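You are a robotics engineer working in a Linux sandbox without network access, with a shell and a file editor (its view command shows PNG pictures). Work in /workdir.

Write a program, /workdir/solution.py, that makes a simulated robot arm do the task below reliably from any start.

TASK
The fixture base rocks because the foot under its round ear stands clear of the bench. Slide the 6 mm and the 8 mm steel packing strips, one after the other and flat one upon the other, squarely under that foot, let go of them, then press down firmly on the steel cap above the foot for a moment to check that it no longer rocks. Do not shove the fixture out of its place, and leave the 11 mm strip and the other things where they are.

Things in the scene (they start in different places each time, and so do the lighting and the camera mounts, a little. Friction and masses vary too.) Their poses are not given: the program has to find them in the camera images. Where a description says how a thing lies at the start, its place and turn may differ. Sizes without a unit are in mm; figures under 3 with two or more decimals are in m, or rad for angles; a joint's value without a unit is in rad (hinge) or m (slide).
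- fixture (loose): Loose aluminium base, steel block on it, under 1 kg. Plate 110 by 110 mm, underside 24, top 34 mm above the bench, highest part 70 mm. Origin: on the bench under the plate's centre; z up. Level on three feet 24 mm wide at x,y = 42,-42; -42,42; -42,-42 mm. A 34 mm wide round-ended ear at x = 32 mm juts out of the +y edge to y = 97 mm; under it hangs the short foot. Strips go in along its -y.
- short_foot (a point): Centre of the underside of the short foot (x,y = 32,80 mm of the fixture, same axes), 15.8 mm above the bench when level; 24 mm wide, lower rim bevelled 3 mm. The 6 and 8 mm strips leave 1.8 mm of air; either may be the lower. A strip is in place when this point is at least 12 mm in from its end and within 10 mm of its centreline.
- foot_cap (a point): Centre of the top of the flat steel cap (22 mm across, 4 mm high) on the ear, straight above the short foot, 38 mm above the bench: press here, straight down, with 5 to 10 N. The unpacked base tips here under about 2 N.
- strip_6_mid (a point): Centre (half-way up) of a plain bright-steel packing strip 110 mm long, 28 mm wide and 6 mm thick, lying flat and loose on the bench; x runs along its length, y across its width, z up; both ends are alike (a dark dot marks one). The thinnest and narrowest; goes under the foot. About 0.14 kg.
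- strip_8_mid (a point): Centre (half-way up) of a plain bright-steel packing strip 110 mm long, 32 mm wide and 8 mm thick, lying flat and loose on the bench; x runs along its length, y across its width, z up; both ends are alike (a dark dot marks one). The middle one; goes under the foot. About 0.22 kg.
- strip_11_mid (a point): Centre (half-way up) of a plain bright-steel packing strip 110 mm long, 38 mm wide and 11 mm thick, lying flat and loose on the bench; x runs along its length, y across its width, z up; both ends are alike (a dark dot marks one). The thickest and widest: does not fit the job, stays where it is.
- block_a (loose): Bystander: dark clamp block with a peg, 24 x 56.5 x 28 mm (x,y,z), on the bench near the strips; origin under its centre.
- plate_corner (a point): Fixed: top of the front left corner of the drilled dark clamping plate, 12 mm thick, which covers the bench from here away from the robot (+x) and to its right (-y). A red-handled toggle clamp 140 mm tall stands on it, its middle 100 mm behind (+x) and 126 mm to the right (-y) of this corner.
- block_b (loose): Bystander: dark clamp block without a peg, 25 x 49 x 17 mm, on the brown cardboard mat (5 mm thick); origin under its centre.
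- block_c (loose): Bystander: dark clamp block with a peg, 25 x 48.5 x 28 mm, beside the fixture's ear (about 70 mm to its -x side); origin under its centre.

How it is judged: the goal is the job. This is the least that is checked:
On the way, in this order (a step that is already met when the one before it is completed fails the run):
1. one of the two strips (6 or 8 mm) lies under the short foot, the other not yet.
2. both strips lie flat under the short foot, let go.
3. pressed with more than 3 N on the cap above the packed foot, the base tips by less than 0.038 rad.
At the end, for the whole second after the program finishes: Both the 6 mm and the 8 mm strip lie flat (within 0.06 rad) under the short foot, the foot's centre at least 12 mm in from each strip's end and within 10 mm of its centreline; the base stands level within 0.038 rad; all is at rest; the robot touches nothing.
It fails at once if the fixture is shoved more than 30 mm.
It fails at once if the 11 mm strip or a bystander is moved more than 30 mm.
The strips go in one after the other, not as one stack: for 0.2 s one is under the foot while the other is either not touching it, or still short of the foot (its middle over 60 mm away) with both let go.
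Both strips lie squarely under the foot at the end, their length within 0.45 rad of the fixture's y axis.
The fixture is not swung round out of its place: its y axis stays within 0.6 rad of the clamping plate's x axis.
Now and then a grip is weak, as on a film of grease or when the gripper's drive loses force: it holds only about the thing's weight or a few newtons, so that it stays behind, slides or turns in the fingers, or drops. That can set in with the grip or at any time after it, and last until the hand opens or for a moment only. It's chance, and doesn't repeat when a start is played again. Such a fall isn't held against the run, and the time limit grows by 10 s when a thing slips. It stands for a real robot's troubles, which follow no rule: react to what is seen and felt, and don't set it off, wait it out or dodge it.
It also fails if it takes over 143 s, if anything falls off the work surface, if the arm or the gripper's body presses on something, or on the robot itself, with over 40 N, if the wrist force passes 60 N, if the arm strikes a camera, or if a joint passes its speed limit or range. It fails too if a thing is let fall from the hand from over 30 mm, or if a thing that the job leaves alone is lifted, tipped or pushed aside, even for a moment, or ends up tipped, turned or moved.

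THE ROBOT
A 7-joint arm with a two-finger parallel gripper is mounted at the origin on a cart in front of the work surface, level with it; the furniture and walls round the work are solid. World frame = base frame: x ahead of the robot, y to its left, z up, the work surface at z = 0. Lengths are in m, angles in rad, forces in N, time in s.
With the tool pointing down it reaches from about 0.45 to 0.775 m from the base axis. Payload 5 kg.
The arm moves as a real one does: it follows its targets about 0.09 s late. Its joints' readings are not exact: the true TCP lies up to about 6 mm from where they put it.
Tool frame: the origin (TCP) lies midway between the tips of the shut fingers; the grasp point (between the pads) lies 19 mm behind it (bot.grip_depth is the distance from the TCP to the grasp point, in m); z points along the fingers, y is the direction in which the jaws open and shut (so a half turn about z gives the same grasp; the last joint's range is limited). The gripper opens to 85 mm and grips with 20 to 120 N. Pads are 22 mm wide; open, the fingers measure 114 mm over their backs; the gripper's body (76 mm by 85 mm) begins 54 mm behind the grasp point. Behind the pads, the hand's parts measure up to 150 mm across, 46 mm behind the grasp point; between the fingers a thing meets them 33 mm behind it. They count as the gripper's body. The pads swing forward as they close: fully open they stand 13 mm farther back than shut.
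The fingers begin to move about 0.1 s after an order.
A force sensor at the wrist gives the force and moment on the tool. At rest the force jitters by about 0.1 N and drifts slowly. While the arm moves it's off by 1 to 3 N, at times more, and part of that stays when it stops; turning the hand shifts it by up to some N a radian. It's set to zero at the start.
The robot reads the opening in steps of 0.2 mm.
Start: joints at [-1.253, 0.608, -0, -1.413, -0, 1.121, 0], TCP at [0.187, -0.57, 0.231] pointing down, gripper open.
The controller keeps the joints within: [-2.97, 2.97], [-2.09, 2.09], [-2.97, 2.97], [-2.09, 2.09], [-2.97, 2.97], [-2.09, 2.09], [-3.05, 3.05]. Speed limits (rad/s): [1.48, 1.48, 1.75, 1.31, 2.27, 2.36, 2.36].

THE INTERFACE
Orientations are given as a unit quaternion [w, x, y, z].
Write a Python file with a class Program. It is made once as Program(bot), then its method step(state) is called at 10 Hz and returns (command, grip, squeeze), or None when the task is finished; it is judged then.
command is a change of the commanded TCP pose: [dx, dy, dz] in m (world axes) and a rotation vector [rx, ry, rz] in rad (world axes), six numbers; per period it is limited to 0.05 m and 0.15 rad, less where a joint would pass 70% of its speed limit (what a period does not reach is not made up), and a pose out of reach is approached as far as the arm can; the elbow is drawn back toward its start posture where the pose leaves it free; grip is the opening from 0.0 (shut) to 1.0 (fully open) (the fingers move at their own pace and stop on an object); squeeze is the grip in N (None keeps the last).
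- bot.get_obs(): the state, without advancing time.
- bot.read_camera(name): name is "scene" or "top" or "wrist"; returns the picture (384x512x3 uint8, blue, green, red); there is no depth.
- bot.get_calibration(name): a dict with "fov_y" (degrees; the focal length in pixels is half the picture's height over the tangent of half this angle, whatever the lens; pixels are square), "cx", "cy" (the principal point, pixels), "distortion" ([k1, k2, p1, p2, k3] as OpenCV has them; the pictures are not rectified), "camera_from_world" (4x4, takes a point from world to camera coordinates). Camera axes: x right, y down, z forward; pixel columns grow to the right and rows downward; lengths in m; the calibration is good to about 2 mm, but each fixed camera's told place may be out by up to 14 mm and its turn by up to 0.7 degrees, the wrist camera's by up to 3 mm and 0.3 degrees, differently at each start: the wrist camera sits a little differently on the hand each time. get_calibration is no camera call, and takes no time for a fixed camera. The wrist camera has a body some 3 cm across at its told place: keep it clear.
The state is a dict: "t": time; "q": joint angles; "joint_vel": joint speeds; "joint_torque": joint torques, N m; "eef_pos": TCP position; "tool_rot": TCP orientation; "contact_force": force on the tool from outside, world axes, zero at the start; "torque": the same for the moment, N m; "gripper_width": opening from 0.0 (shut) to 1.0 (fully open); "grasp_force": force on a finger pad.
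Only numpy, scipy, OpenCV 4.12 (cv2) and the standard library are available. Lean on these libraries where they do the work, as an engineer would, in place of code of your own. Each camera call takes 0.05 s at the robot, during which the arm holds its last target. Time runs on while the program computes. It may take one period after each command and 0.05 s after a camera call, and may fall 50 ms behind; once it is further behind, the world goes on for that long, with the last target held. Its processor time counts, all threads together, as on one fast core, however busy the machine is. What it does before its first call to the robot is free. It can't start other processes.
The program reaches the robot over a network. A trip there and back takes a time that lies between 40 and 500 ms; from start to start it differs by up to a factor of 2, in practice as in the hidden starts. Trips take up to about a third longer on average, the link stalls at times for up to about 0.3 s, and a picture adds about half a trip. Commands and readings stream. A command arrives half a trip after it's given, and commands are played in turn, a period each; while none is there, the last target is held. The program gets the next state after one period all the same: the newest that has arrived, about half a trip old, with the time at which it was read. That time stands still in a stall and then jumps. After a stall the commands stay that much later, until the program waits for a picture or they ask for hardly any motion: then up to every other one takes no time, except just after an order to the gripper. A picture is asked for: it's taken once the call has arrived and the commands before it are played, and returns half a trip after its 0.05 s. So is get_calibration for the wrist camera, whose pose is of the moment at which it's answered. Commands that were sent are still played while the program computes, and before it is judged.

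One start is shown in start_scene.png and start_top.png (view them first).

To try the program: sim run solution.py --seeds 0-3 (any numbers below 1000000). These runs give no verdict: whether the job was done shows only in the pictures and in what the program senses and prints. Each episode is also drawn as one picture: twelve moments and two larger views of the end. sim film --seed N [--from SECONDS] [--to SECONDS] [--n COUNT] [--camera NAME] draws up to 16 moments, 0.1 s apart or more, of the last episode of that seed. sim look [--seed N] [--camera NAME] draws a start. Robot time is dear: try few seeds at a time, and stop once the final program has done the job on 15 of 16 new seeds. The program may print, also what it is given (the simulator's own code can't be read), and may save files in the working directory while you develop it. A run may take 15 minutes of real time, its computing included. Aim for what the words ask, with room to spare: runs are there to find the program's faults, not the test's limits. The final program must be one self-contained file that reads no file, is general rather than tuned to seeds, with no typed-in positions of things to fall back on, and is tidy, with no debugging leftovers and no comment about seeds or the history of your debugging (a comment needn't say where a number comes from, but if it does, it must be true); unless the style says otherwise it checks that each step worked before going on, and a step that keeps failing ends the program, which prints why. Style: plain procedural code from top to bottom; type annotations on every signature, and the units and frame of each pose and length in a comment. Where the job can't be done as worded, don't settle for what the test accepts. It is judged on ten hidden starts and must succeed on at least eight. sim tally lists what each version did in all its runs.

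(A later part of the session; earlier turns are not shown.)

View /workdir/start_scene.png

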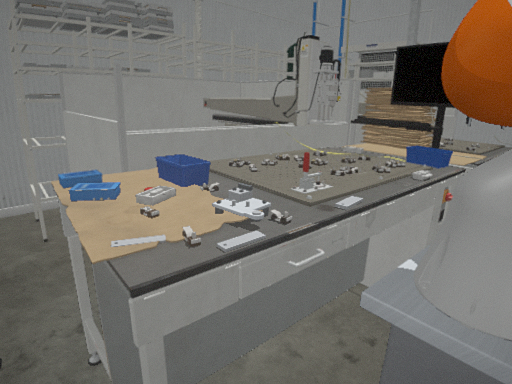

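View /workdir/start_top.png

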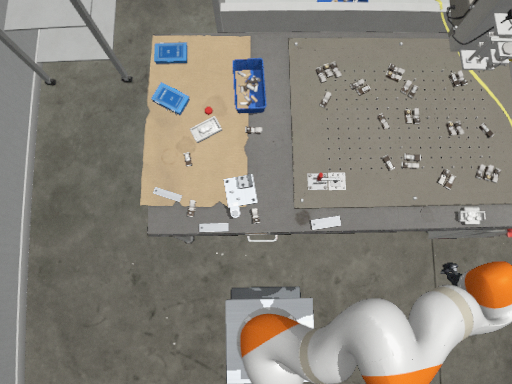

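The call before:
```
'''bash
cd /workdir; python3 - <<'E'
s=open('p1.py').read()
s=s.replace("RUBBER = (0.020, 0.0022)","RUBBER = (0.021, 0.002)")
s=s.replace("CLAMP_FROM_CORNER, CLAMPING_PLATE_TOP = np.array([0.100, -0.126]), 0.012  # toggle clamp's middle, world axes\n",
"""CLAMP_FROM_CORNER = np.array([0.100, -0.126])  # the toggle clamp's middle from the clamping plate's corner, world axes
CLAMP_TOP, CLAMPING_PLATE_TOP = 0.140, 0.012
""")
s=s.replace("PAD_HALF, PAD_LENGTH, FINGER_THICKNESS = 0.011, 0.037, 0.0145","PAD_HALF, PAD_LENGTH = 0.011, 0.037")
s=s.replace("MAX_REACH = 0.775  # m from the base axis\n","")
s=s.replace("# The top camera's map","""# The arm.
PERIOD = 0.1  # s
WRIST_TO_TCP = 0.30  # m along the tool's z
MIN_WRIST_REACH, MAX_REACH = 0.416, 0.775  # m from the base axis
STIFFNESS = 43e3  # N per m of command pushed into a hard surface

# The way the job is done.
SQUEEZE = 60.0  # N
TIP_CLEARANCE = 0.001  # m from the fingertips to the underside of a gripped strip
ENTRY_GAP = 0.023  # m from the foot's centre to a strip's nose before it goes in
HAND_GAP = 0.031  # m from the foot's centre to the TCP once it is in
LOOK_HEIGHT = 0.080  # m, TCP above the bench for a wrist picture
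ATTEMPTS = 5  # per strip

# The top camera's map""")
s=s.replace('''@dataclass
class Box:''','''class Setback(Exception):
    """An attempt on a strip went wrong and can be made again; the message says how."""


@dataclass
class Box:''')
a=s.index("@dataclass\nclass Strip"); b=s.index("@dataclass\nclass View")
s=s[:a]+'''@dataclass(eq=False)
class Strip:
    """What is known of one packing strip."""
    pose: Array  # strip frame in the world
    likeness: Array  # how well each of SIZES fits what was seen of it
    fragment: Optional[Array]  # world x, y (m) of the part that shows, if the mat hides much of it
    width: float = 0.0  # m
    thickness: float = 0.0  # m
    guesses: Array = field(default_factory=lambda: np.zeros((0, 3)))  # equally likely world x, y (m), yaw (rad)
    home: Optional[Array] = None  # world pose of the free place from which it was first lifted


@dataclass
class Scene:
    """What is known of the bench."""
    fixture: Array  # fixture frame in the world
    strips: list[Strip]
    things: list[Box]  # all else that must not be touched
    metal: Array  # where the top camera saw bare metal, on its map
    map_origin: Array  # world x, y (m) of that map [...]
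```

```text
0 [0.473 0.105 0.48 ] | 6 c0.8 off0 op44 tilt0.03 a0.1 s0.0 t0.02 | 8 c1.0 off0 op48 tilt0.03 a0.0 s0.0 t0.01 
1 [0.44  0.054 0.16 ] | 6 c1.9 off0 op44 tilt0.10 a-1.0 s0.0 t0.13 | 8 c5.5 off32 op48 tilt0.25 a-0.8 s0.0 t0.03 
2 [ 0.574  0.073 -0.08 ] | 6 c0.7 off0 op44 tilt0.00 a0.0 s0.0 t0.17 | 8 c0.5 off0 op48 tilt0.00 a0.0 s0.0 t0.00 
3 [ 0.565  0.097 -0.08 ] | 6 c0.6 off0 op44 tilt0.00 a0.0 s0.0 t0.01 | 8 c0.6 off0 op48 tilt0.00 a0.0 s0.0 t0.00 
4 [0.474 0.094 0.08 ] | 6 c2.6 off16 op44 tilt0.10 a0.0 s0.0 t0.02 | 8 c0.8 off0 op48 tilt0.05 a0.0 s0.0 t0.00 
5 [ 0.577  0.084 -0.08 ] | 6 c5.3 off8 op44 tilt0.00 a0.3 s0.0 t0.43 | 8 c30.7 off0 op48 tilt0.00 None t0.04 
6 [ 0.56   0.081 -0.08 ] | 6 c1.9 off0 op44 tilt0.00 a-0.9 s0.0 t0.08 | 8 c2.0 off8 op48 tilt0.00 a-1.0 s0.0 t0.02 
7 [0.6   0.017 0.08 ] | 8 c0.7 off0 op48 tilt0.00 a0.0 s0.0 t0.15 | 6 c0.6 off0 op44 tilt0.00 a0.0 s0.0 t0.00 
8 [0.534 0.075 0.32 ] | 6 c0.6 off0 op44 tilt0.00 a0.0 s0.0 t0.01 | 8 c0.7 off0 op48 tilt0.00 a0.0 s0.0 t0.00 
9 [ 0.604  0.038 -0.   ] | 6 c2.1 off16 op44 tilt0.00 a0.0 s0.0 t0.01 | 8 c0.7 off0 op48 tilt0.00 a0.0 s0.0 t0.00 
10 [0.47  0.098 0.4  ] | 6 c2.5 off0 op37 tilt0.05 a0.1 s0.0 t0.02 | 8 c0.9 off0 op48 tilt0.05 a0.1 s0.0 t0.01 
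11 [ 0.52   0.106 -0.08 ] | 6 c0.7 off0 op44 tilt0.00 a0.0 s0.0 t0.17 | 8 c0.6 off0 op48 tilt0.00 a0.0 s0.0 t0.00 
12 [0.551 0.073 0.16 ] | 6 c0.7 off0 op44 tilt0.00 a0.0 s0.0 t0.01 | 8 c0.5 off0 op48 tilt0.00 a0.0 s0.0 t0.00 
13 [ 0.515  0.097 -0.16 ] | 6 c0.7 off0 op44 tilt0.00 a0.0 s0.0 t0.16 | 8 c0.7 off0 op48 tilt0.00 a0.0 s0.0 t0.00 
14 [ 0.608  0.064 -0.16 ] | 6 c0.6 off0 op44 tilt0.00 a0.0 s0.0 t0.01 | 8 c0.8 off0 op48 tilt0.00 a0.0 s0.0 t0.00 
15 [0.459 0.123 0.16 ] | 6 c1.3 off0 op44 tilt0.00 a-0.9 s0.0 t0.03 | 8 c1.3 off0 op48 tilt0.00 a-0.9 s0.0 t0.02 
16 [0.54  0.044 0.24 ] | 8 c0.6 off0 op48 tilt0.00 a0.0 s0.0 t0.01 | 6 c0.6 off0 op44 tilt0.00 a0.0 s0.0 t0.00 
17 [0.545 0.02  0.32 ] | 6 c0.6 off0 op44 tilt0.00 a0.0 s0.0 t0.00 | 8 c0.5 off0 op48 tilt0.00 a0.0 s0.0 t0.00 
18 [ 0.48   0.061 -0.   ] | 6 c0.7 off0 op44 tilt0.05 a0.0 s0.0 t0.01 | 8 c0.9 off0 op48 tilt0.05 a0.0 s0.0 t0.00 
19 [ 0.489  0.029 -0.   ] | 6 c0.8 off0 op44 tilt0.03 a0.0 s0.0 t0.01 | 8 c0.8 off0 op48 tilt0.03 a0.0 s0.0 t0.00 
20 [0.493 0.008 0.08 ] | 6 c0.7 off0 op44 tilt0.03 a0.0 s0.0 t0.16 | 8 c0.8 off0 op48 tilt0.03 a0.0 s0.0 t0.00 
21 [0.62  0.063 0.08 ] | 8 c0.6 off0 op48 tilt0.00 a0.0 s0.0 t0.12 | 6 c0.6 off0 op44 tilt0.00 a0.0 s0.0 t0.00 
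22 [ 0.599  0.031 -0.   ] | 6 c0.6 off0 op44 tilt0.00 a0.0 s0.0 t0.01 | 8 c0.7 off0 op48 tilt0.00 a0.0 s0.0 t0.01 
23 [ 0.519  0.091 -0.24 ] | 6 c0.6 off0 op44 tilt0.00 a0.0 s0.0 t0.00 | 8 c0.6 off0 op48 tilt0.00 a0.0 s0.0 t0.00 
24 [ 0.608  0.075 -0.   ] | 6 c0.8 off0 op44 tilt0.00 a0.1 s0.0 t0.01 | 8 c0.6 off0 op48 tilt0.00 a0.0 s0.0 t0.00 
25 [ 0.521  0.106 -0.   ] | 6 c2.6 off24 op44 tilt0.00 a0.0 s0.0 t0.17 | 8 c2.6 off24 op48 tilt0.00 a0.0 s0.0 t0.01 
26 [ 0.548  0.065 -0.16 ] | 6 c0.6 off0 op44 tilt0.00 a0.0 s0.0 t0.01 | 8 c0.6 off0 op48 tilt0.00 a0.0 s0.0 t0.00 
27 [ 0.549  0.085 -0.4  ] | 6 c30.6 off0 op44 tilt0.00 None t0.35 | 8 c30.6 off0 op48 tilt0.00 None t0.03 
28 [0.467 0.11  0.08 ] | 6 c1.1 off0 op44 tilt0.00 a-0.6 s0.0 t0.04 | 8 c1.2 off0 op48 tilt0.00 a-0.6 s0.0 t0.01 
29 [0.552 0.04  0.24 ] | 6 c0.7 off0 op44 tilt0.00 a0.0 s0.0 t0.01 | 8 c0.7 off0 op48 tilt0.00 a0.0 s0.0 t0.00 
30 [ 0.538  0.039 -0.16 ] | 8 c0.6 off0 op48 tilt0.00 a0.0 s0.0 t0.15 | 6 c0.7 off0 op44 tilt0.00 a0.0 s0.0 t0.00 
31 [ 0.571  0.049 -0.16 ] | 6 c0.9 off0 op44 tilt0.00 a0.1 s0.0 t0.01 | 8 c0.8 off0 op48 tilt0.00 a0.1 s0.0 t0.01 
32 [ 0.542  0.082 -0.16 ] | 6 c0.7 off0 op44 tilt0.00 a0.1 s0.0 t0.02 | 8 c0.8 off0 op48 tilt0.00 a0.1 s0.0 t0.01 
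33 [ 0.628  0.03  -0.   ] | 6 c0.7 off0 op44 tilt0.00 a0.0 s0.0 t0.01 | 8 c0.7 off0 op48 tilt0.00 a0.0 s0.0 t0.00 
34 [ 0.585  0.068 -0.   ] | 6 c0.7 off0 op44 tilt0.00 a0.0 s0.0 t0.01 | 8 c0.7 off0 op48 tilt0.00 a0.0 s0.0 t0.00 
35 [0.471 0.096 0.24 ] | 6 c1.0 off0 op44 tilt0.05 a0.1 s0.0 t0.03 | 8 c2.8 off16 op85 tilt0.10 a0.1 s0.0 t0.02 
36 [0.588 0.032 0.08 ] | 6 c0.7 off0 op44 tilt0.00 a0.0 s0.0 t0.01 | 8 c1.3 off8 op48 tilt0.00 a0.0 s0.0 t0.01 
37 [ 0.655  0.065 -0.32 ] | 6 c1.0 off0 op44 tilt0.00 a0.3 s0.0 t0.01 | 8 c1.0 off0 op48 tilt0.00 a0.3 s0.0 t0.01 
38 [0.506 0.065 0.08 ] | 6 c0.5 off0 op44 tilt0.00 a0.0 s0.0 t0.01 | 8 c0.7 off0 op48 tilt0.00 a0.0 s0.0 t0.00 
39 [ 0.54   0.087 -0.16 ] | 6 c0.7 off0 op44 tilt0.00 a0.0 s0.0 t0.01 | 8 c0.7 off0 op48 tilt0.00 a0.0 s0.0 t0.00 
40 [ 0.617  0.114 -0.08 ] | 6 c0.8 off0 op44 tilt0.00 a0.1 s0.0 t0.02 | 8 c1.6 off0 op48 tilt0.00 a-0.8 s0.0 t0.01 
41 fewer than three strips show in the top picture
42 [ 0.633  0.034 -0.24 ] | 6 c0.9 off0 op44 tilt0.00 a0.3 s0.0 t0.01 | 8 c0.7 off0 op48 tilt0.00 a0.0 s0.0 t0.00 
43 [0.609 0.09  0.16 ] | 6 c0.5 off0 op44 tilt0.00 a0.0 s0.0 t0.00 | 8 c0.7 off0 op48 tilt0.00 a0.0 s0.0 t0.00 
44 [0.599 0.042 0.24 ] | 6 c0.5 off0 op44 tilt0.00 a0.0 s0.0 t0.00 | 8 c0.6 off0 op48 tilt0.00 a0.0 s0.0 t0.00 
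45 [ 0.543  0.09  -0.   ] | 6 c0.8 off0 op44 tilt0.00 a0.2 s0.0 t0.02 | 8 c0.8 off0 op48 tilt0.00 a0.2 s0.0 t0.01 
46 [ 0.501  0.07  -0.   ] | 6 c0.7 off0 op44 tilt0.00 a0.0 s0.0 t0.01 | 8 c0.7 off0 op48 tilt0.00 a0.0 s0.0 t0.00 
47 [ 0.594  0.041 -0.   ] | 6 c1.7 off8 op44 tilt0.00 a0.0 s0.0 t0.01 | 8 c0.7 off0 op48 tilt0.00 a0.0 s0.0 t0.00 
48 [0.466 0.072 0.08 ] | 6 c1.3 off0 op44 tilt0.00 a-0.9 s0.0 t0.03 | 8 c1.5 off0 op48 tilt0.00 a-0.9 s0.0 t0.02 
49 [0.595 0.031 0.48 ] | 6 c2.5 off24 op44 tilt0.00 a0.0 s0.0 t0.01 | 8 c0.6 off0 op48 tilt0.00 a0.0 s0.0 t0.00 
50 [ 0.548  0.031 -0.   ] | 6 c0.6 off0 op44 tilt0.00 a0.0 s0.0 t0.01 | 8 c0.7 off0 op48 tilt0.00 a0.0 s0.0 t0.00 
51 [0.48  0.019 0.32 ] | 6 c0.8 off0 op44 tilt0.05 a0.0 s0.0 t0.01 | 8 c0.9 off0 op48 tilt0.05 a0.0 s0.0 t0.00 
52 [ 0.588  0.079 -0.   ] | 6 c30.6 off0 op44 tilt0.00 None t0.32 | 8 c30.5 off0 op48 tilt0.00 None t0.03 
53 [0.499 0.015 0.16 ] | 6 c30.6 off0 op44 tilt0.00 None t0.30 | 8 c30.6 off0 op48 tilt0.00 None t0.03 
54 [0.625 0.078 0.16 ] | 6 c0.6 off0 op44 tilt0.00 a0.0 s0.0 t0.01 | 8 c0.6 off0 op48 tilt0.00 a0.0 s0.0 t0.00 
55 [0.448 0.097 0.48 ] | 6 c2.7 off0 op44 tilt0.12 a0.1 s0.0 t0.20 | 8 c2.9 off0 op48 tilt0.12 a0.0 s0.0 t0.04 
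56 [ 0.629  0.052 -0.24 ] | 6 c2.5 off0 op37 tilt0.00 a0.0 s0.0 t0.01 | 8 c0.6 off0 op48 tilt0.00 a0.0 s0.0 t0.00 
57 [ 0.629  0.058 -0.16 ] | 6 c0.7 off0 op44 tilt0.00 a0.0 s0.0 t0.01 | 8 c0.6 off0 op48 tilt0.00 a0.0 s0.0 t0.00 
58 [ 0.566  0.06  -0.16 ] | 6 c0.6 off0 op44 tilt0.00 a0.0 s0.0 t0.01 | 8 c2.6 off24 op48 tilt0.00 a0.0 s0.0 t0.01 
59 [0.586 0.03  0.16 ] | 6 c0.5 off0 op44 tilt0.00 a0.0 s0.0 t0.00 | 8 c0.6 off0 op48 tilt0.00 a0.0 s0.0 t0.00 
60 [0.58  0.031 0.08 ] | 6 c0.6 off0 op44 tilt0.00 a0.0 s0.0 t0.00 | 8 c0.6 off0 op48 tilt0.00 a0.0 s0.0 t0.00 
61 [ 0.577  0.095 -0.08 ] | 6 c0.7 off0 op44 tilt0.00 a0.0 s0.0 t0.01 | 8 c0.7 off0 op48 tilt0.00 a0.0 s0.0 t0.00 
62 [0.586 0.035 0.24 ] | 6 c0.6 off0 op44 tilt0.00 a0.0 s0.0 t0.01 | 8 c0.7 off0 op48 tilt0.00 a0.0 s0.0 t0.00 
63 [ 0.555  0.033 -0.24 ] | 6 c2.0 off16 op44 tilt0.00 a0.0 s0.0 t0.16 | 8 c0.7 off0 op48 tilt0.00 a0.0 s0.0 t0.00 
64 [0.594 0.064 0.08 ] | 6 c0.7 off0 op44 tilt0.00 a0.0 s0.0 t0.01 | 8 c0.7 off0 op48 tilt0.00 a0.0 s0.0 t0.00 
65 [ 0.632  0.064 -0.   ] | 6 c0.7 off0 op44 tilt0.00 a0.0 s0.0 t0.05 | 8 c0.7 off0 op48 tilt0.00 a0.0 s0.0 t0.00 
66 [0.497 0.073 0.24 ] | 6 c0.6 off0 op44 tilt0.00 a0.0 s0.0 t0.02 | 8 c2.2 off8 op41 tilt0.00 a0.0 s0.0 t0.01 
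67 [ 0.588  0.064 -0.   ] | 6 c0.8 off0 op44 tilt0.00 a0.1 s0.0 t0.01 | 8 c0.8 off0 op48 tilt0.00 a0.1 s0.0 t0.01 
68 [ 0.532  0.043 -0.24 ] | 6 c0.7 off0 op44 tilt0.00 a0.0 s0.0 t0.01 | 8 c0.6 off0 op48 tilt0.00 a0.0 s0.0 t0.00 
69 [0.606 0.094 0.08 ] | 6 c0.6 off0 op44 tilt0.00 a0.0 s0.0 t0.12 | 8 c0.6 off0 op48 tilt0.00 a0.0 s0.0 t0.00 
70 [ 0.615  0.086 -0.   ] | 6 c0.7 off0 op44 tilt0.00 a0.0 s0.0 t0.01 | 8 c0.7 off0 op48 tilt0.00 a0.0 s0.0 t0.01 
71 [ 0.462  0.012 -0.   ] | 6 c1.4 off0 op44 tilt0.03 a-0.8 s0.0 t0.04 | 8 c1.6 off0 op48 tilt0.03 a-0.8 s0.0 t0.02 
72 [ 0.618  0.141 -0.32 ] | 6 c0.6 off0 op44 tilt0.00 a-0.1 s0.0 t0.01 | 8 c0.6 off0 op48 tilt0.00 a0.0 s0.0 t0.00 
73 [ 0.494  0.077 -0.   ] | 6 c0.6 off0 op44 tilt0.00 a0.0 s0.0 t0.16 | 8 c0.6 off0 op48 tilt0.00 a0.0 s0.0 t0.00 
74 [0.613 0.05  0.16 ] | 6 c0.6 off0 op44 tilt0.00 a0.0 s0.0 t0.00 | 8 c0.6 off0 op48 tilt0.00 a0.0 s0.0 t0.00 
75 [0.541 0.026 0.24 ] | 6 c0.7 off0 op44 tilt0.00 a0.0 s0.0 t0.01 | 8 c0.6 off0 op48 tilt0.00 a0.0 s0.0 t0.00 
76 [0.572 0.07  0.24 ] | 6 c0.6 off0 op44 tilt0.00 a0.0 s0.0 t0.01 | 8 c0.7 off0 op48 tilt0.00 a0.0 s0.0 t0.00 
77 [0.578 0.1   0.08 ] | 8 c0.6 off0 op48 tilt0.00 a0.0 s0.0 t0.19 | 6 c0.6 off0 op44 tilt0.00 a0.0 s0.0 t0.00 
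78 [ 0.486  0.128 -0.08 ] | 6 c30.6 off0 op44 tilt0.00 None t0.31 | 8 c30.6 off0 op48 tilt0.00 None t0.02 
79 [ 0.487  0.038 -0.24 ] | 6 c0.7 off0 op44 tilt0.03 a0.0 s0.0 t0.01 | 8 c0.7 off0 op48 tilt0.03 a0.0 s0.0 t0.00 
80 [0.625 0.015 0.16 ] | 6 c0.5 off0 op44 tilt0.00 a0.0 s0.0 t0.01 | 8 c0.6 off0 op48 tilt0.00 a0.0 s0.0 t0.00 
81 fewer than three strips show in the top picture
82 [ 0.527  0.021 -0.08 ] | 8 c0.6 off0 op48 tilt0.00 a0.0 s0.0 t0.21 | 6 c0.7 off0 op44 tilt0.00 a0.0 s0.0 t0.00 
83 [ 0.51   0.113 -0.24 ] | 6 c31.0 off0 op37 tilt0.00 None t0.28 | 8 c30.6 off0 op48 tilt0.00 None t0.03 
84 [0.625 0.094 0.08 ] | 6 c1.0 off0 op37 tilt0.00 a0.0 s0.0 t0.01 | 8 c0.7 off0 op48 tilt0.00 a0.0 s0.0 t0.00 
85 [0.517 0.094 0.16 ] | 6 c0.6 off0 op44 tilt0.00 a0.0 s0.0 t0.01 | 8 c0.7 off0 op48 tilt0.00 a0.0 s0.0 t0.01 
86 [ 0.603  0.054 -0.32 ] | 6 c1.6 off0 op37 tilt0.00 a0.0 s0.0 t0.01 | 8 c0.7 off0 op48 tilt0.00 a0.0 s0.0 t0.00 
87 [ 0.641  0.068 -0.16 ] | 8 c0.7 off0 op48 tilt0.00 a0.0 s0.0 t0.02 | 6 c1.3 off8 op44 tilt0.00 a0.0 s0.0 t0.00 
88 [ 0.577  0.04  -0.   ] | 6 c0.6 off0 op44 tilt0.00 a0.0 s0.0 t0.01 | 8 c0.7 off0 op48 tilt0.00 a0.0 s0.0 t0.00 
89 [ 0.47   0.107 -0.08 ] | 6 c1.0 off0 op44 tilt0.00 a-0.4 s0.0 t0.02 | 8 c1.1 off0 op48 tilt0.00 a-0.4 s0.0 t0.01 
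90 [ 0.573  0.101 -0.   ] | 6 c0.9 off0 op44 tilt0.00 a0.4 s0.0 t0.02 | 8 c1.5 off0 op48 tilt0.00 a0.4 s0.0 t0.02 
91 [0.604 0.063 0.32 ] | 6 c0.6 off0 op44 tilt0.00 a0.0 s0.0 t0.01 | 8 c0.6 off0 op48 tilt0.00 a0.1 s0.0 t0.00 
92 [0.551 0.087 0.16 ] | 6 c1.4 off0 op44 tilt0.00 a0.2 s0.0 t0.23 | 8 c2.8 off0 op48 tilt0.00 a0.2 s0.0 t0.03 
93 [ 0.565  0.107 -0.16 ] | 6 c0.6 off0 op44 tilt0.00 a0.0 s0.0 t0.00 | 8 c0.6 off0 op48 tilt0.00 a0.0 s0.0 t0.00 
94 [ 0.565  0.086 -0.08 ] | 6 c3.2 off0 op44 tilt0.00 a0.3 s0.1 t0.21 | 8 c5.1 off0 op48 tilt0.00 a0.3 s0.1 t0.03 
95 [0.549 0.059 0.24 ] | 6 c0.7 off0 op44 tilt0.00 a0.0 s0.0 t0.01 | 8 c0.6 off0 op48 tilt0.00 a0.0 s0.0 t0.00 
96 [0.502 0.058 0.24 ] | 6 c1.4 off8 op44 tilt0.00 a0.0 s0.0 t0.17 | 8 c0.7 off0 op48 tilt0.00 a0.0 s0.0 t0.00 
97 [0.535 0.063 0.08 ] | 6 c0.7 off0 op44 tilt0.00 a0.0 s0.0 t0.01 | 8 c0.7 off0 op48 tilt0.00 a0.0 s0.0 t0.00 
98 [ 0.544  0.113 -0.24 ] | 6 c2.1 off16 op44 tilt0.00 a0.0 s0.0 t0.18 | 8 c0.6 off0 op48 tilt0.00 a0.0 s0.0 t0.00 
99 [0.558 0.057 0.24 ] | 6 c0.5 off0 op44 tilt0.00 a0.0 s0.0 t0.01 | 8 c0.6 off0 op48 tilt0.00 a0.0 s0.0 t0.00 
100 [0.599 0.077 0.08 ] | 6 c0.7 off0 op44 tilt0.00 a0.0 s0.0 t0.01 | 8 c0.7 off0 op48 tilt0.00 a0.0 s0.0 t0.00 
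101 [ 0.479  0.013 -0.   ] | 6 c1.1 off0 op44 tilt0.05 a0.0 s0.0 t0.01 | 8 c1.2 off0 op48 tilt0.05 a0.0 s0.0 t0.01 
102 [ 0.475  0.071 -0.   ] | 6 c0.7 off0 op44 tilt0.05 a0.0 s0.0 t0.01 | 8 c0.9 off0 op48 tilt0.05 a0.0 s0.0 t0.00 
103 [ 0.525  0.027 -0.   ] | 6 c0.6 off0 op44 tilt0.00 a0.0 s0.0 t0.01 | 8 c1.5 off8 op48 tilt0.00 a0.0 s0.0 t0.00 
104 [ 0.605  0.104 -0.08 ] | 6 c30.7 off0 op44 tilt0.00 None t0.46 | 8 c30.7 off0 op48 tilt0.00 None t0.03 
105 [ 0.594  0.097 -0.08 ] | 6 c0.7 off0 op44 tilt0.00 a0.1 s0.0 t0.02 | 8 c0.8 off0 op48 tilt0.00 a0.1 s0.0 t0.01 
106 [0.55  0.019 0.08 ] | 6 c0.6 off0 op44 tilt0.00 a0.0 s0.0 t0.01 | 8 c0.7 off0 op48 tilt0.00 a0.0 s0.0 t0.00 
107 [0.571 0.079 0.08 ] | 8 c0.7 off0 op48 tilt0.00 a0.0 s0.0 t0.12 | 6 c0.7 off0 op44 tilt0.00 a0.0 s0.0 t0.00 
108 [0.535 0.061 0.48 ] | 6 c0.4 off0 op44 tilt0.00 a0.0 s0.0 t0.01 | 8 c0.5 off0 op48 tilt0.00 a0.0 s0.0 t0.00 
109 [0.609 0.035 0.16 ] | 6 c0.6 off0 op44 tilt0.00 a0.0 s0.0 t0.16 | 8 c0.6 off0 op48 tilt0.00 a0.0 s0.0 t0.00 
110 [ 0.573  0.051 -0.   ] | 8 c2.1 off8 op41 tilt0.00 a0.0 s0.0 t0.17 | 6 c0.7 off0 op44 tilt0.00 a0.0 s0.0 t0.00 
111 [0.518 0.036 0.4  ] | 6 c0.6 off0 op44 tilt0.00 a0.0 s0.0 t0.01 | 8 c0.5 off0 op48 tilt0.00 a0.0 s0.0 t0.00 
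112 [ 0.501  0.023 -0.08 ] | 6 c0.6 off0 op44 tilt0.00 a0.0 s0.0 t0.01 | 8 c0.7 off0 op48 tilt0.00 a0.0 s0.0 t0.00 
113 [ 0.585  0.04  -0.24 ] | 6 c1.2 off0 op44 tilt0.00 a-0.7 s0.0 t0.01 | 8 c2.6 off24 op48 tilt0.00 a0.0 s0.0 t0.02 
114 [0.497 0.022 0.16 ] | 6 c0.6 off0 op44 tilt0.00 a0.0 s0.0 t0.01 | 8 c0.7 off0 op48 tilt0.00 a0.0 s0.0 t0.00 
115 [ 0.518  0.084 -0.   ] | 6 c0.7 off0 op44 tilt0.00 a0.0 s0.0 t0.01 | 8 c2.4 off16 op41 tilt0.00 a0.0 s0.0 t0.01 
116 [ 0.501  0.114 -0.08 ] | 6 c30.7 off0 op44 tilt0.00 None t0.31 | 8 c30.7 off0 op48 tilt0.00 None t0.03 
117 [0.502 0.071 0.08 ] | 6 c2.2 off0 op44 tilt0.00 a0.2 s0.2 t0.07 | 8 c2.1 off0 op48 tilt0.00 a0.2 s0.2 t0.02 
118 [ 0.543  0.011 -0.   ] | 8 c0.7 off0 op48 tilt0.00 a0.0 s0.0 t0.06 | 6 c0.6 off0 op44 tilt0.00 a0.0 s0.0 t0.00 
119 [ 0.526  0.101 -0.24 ] | 8 c0.6 off0 op48 tilt0.00 a0.0 s0.0 t0.17 | 6 c0.6 off0 op44 tilt0.00 a0.0 s0.0 t0.00
```

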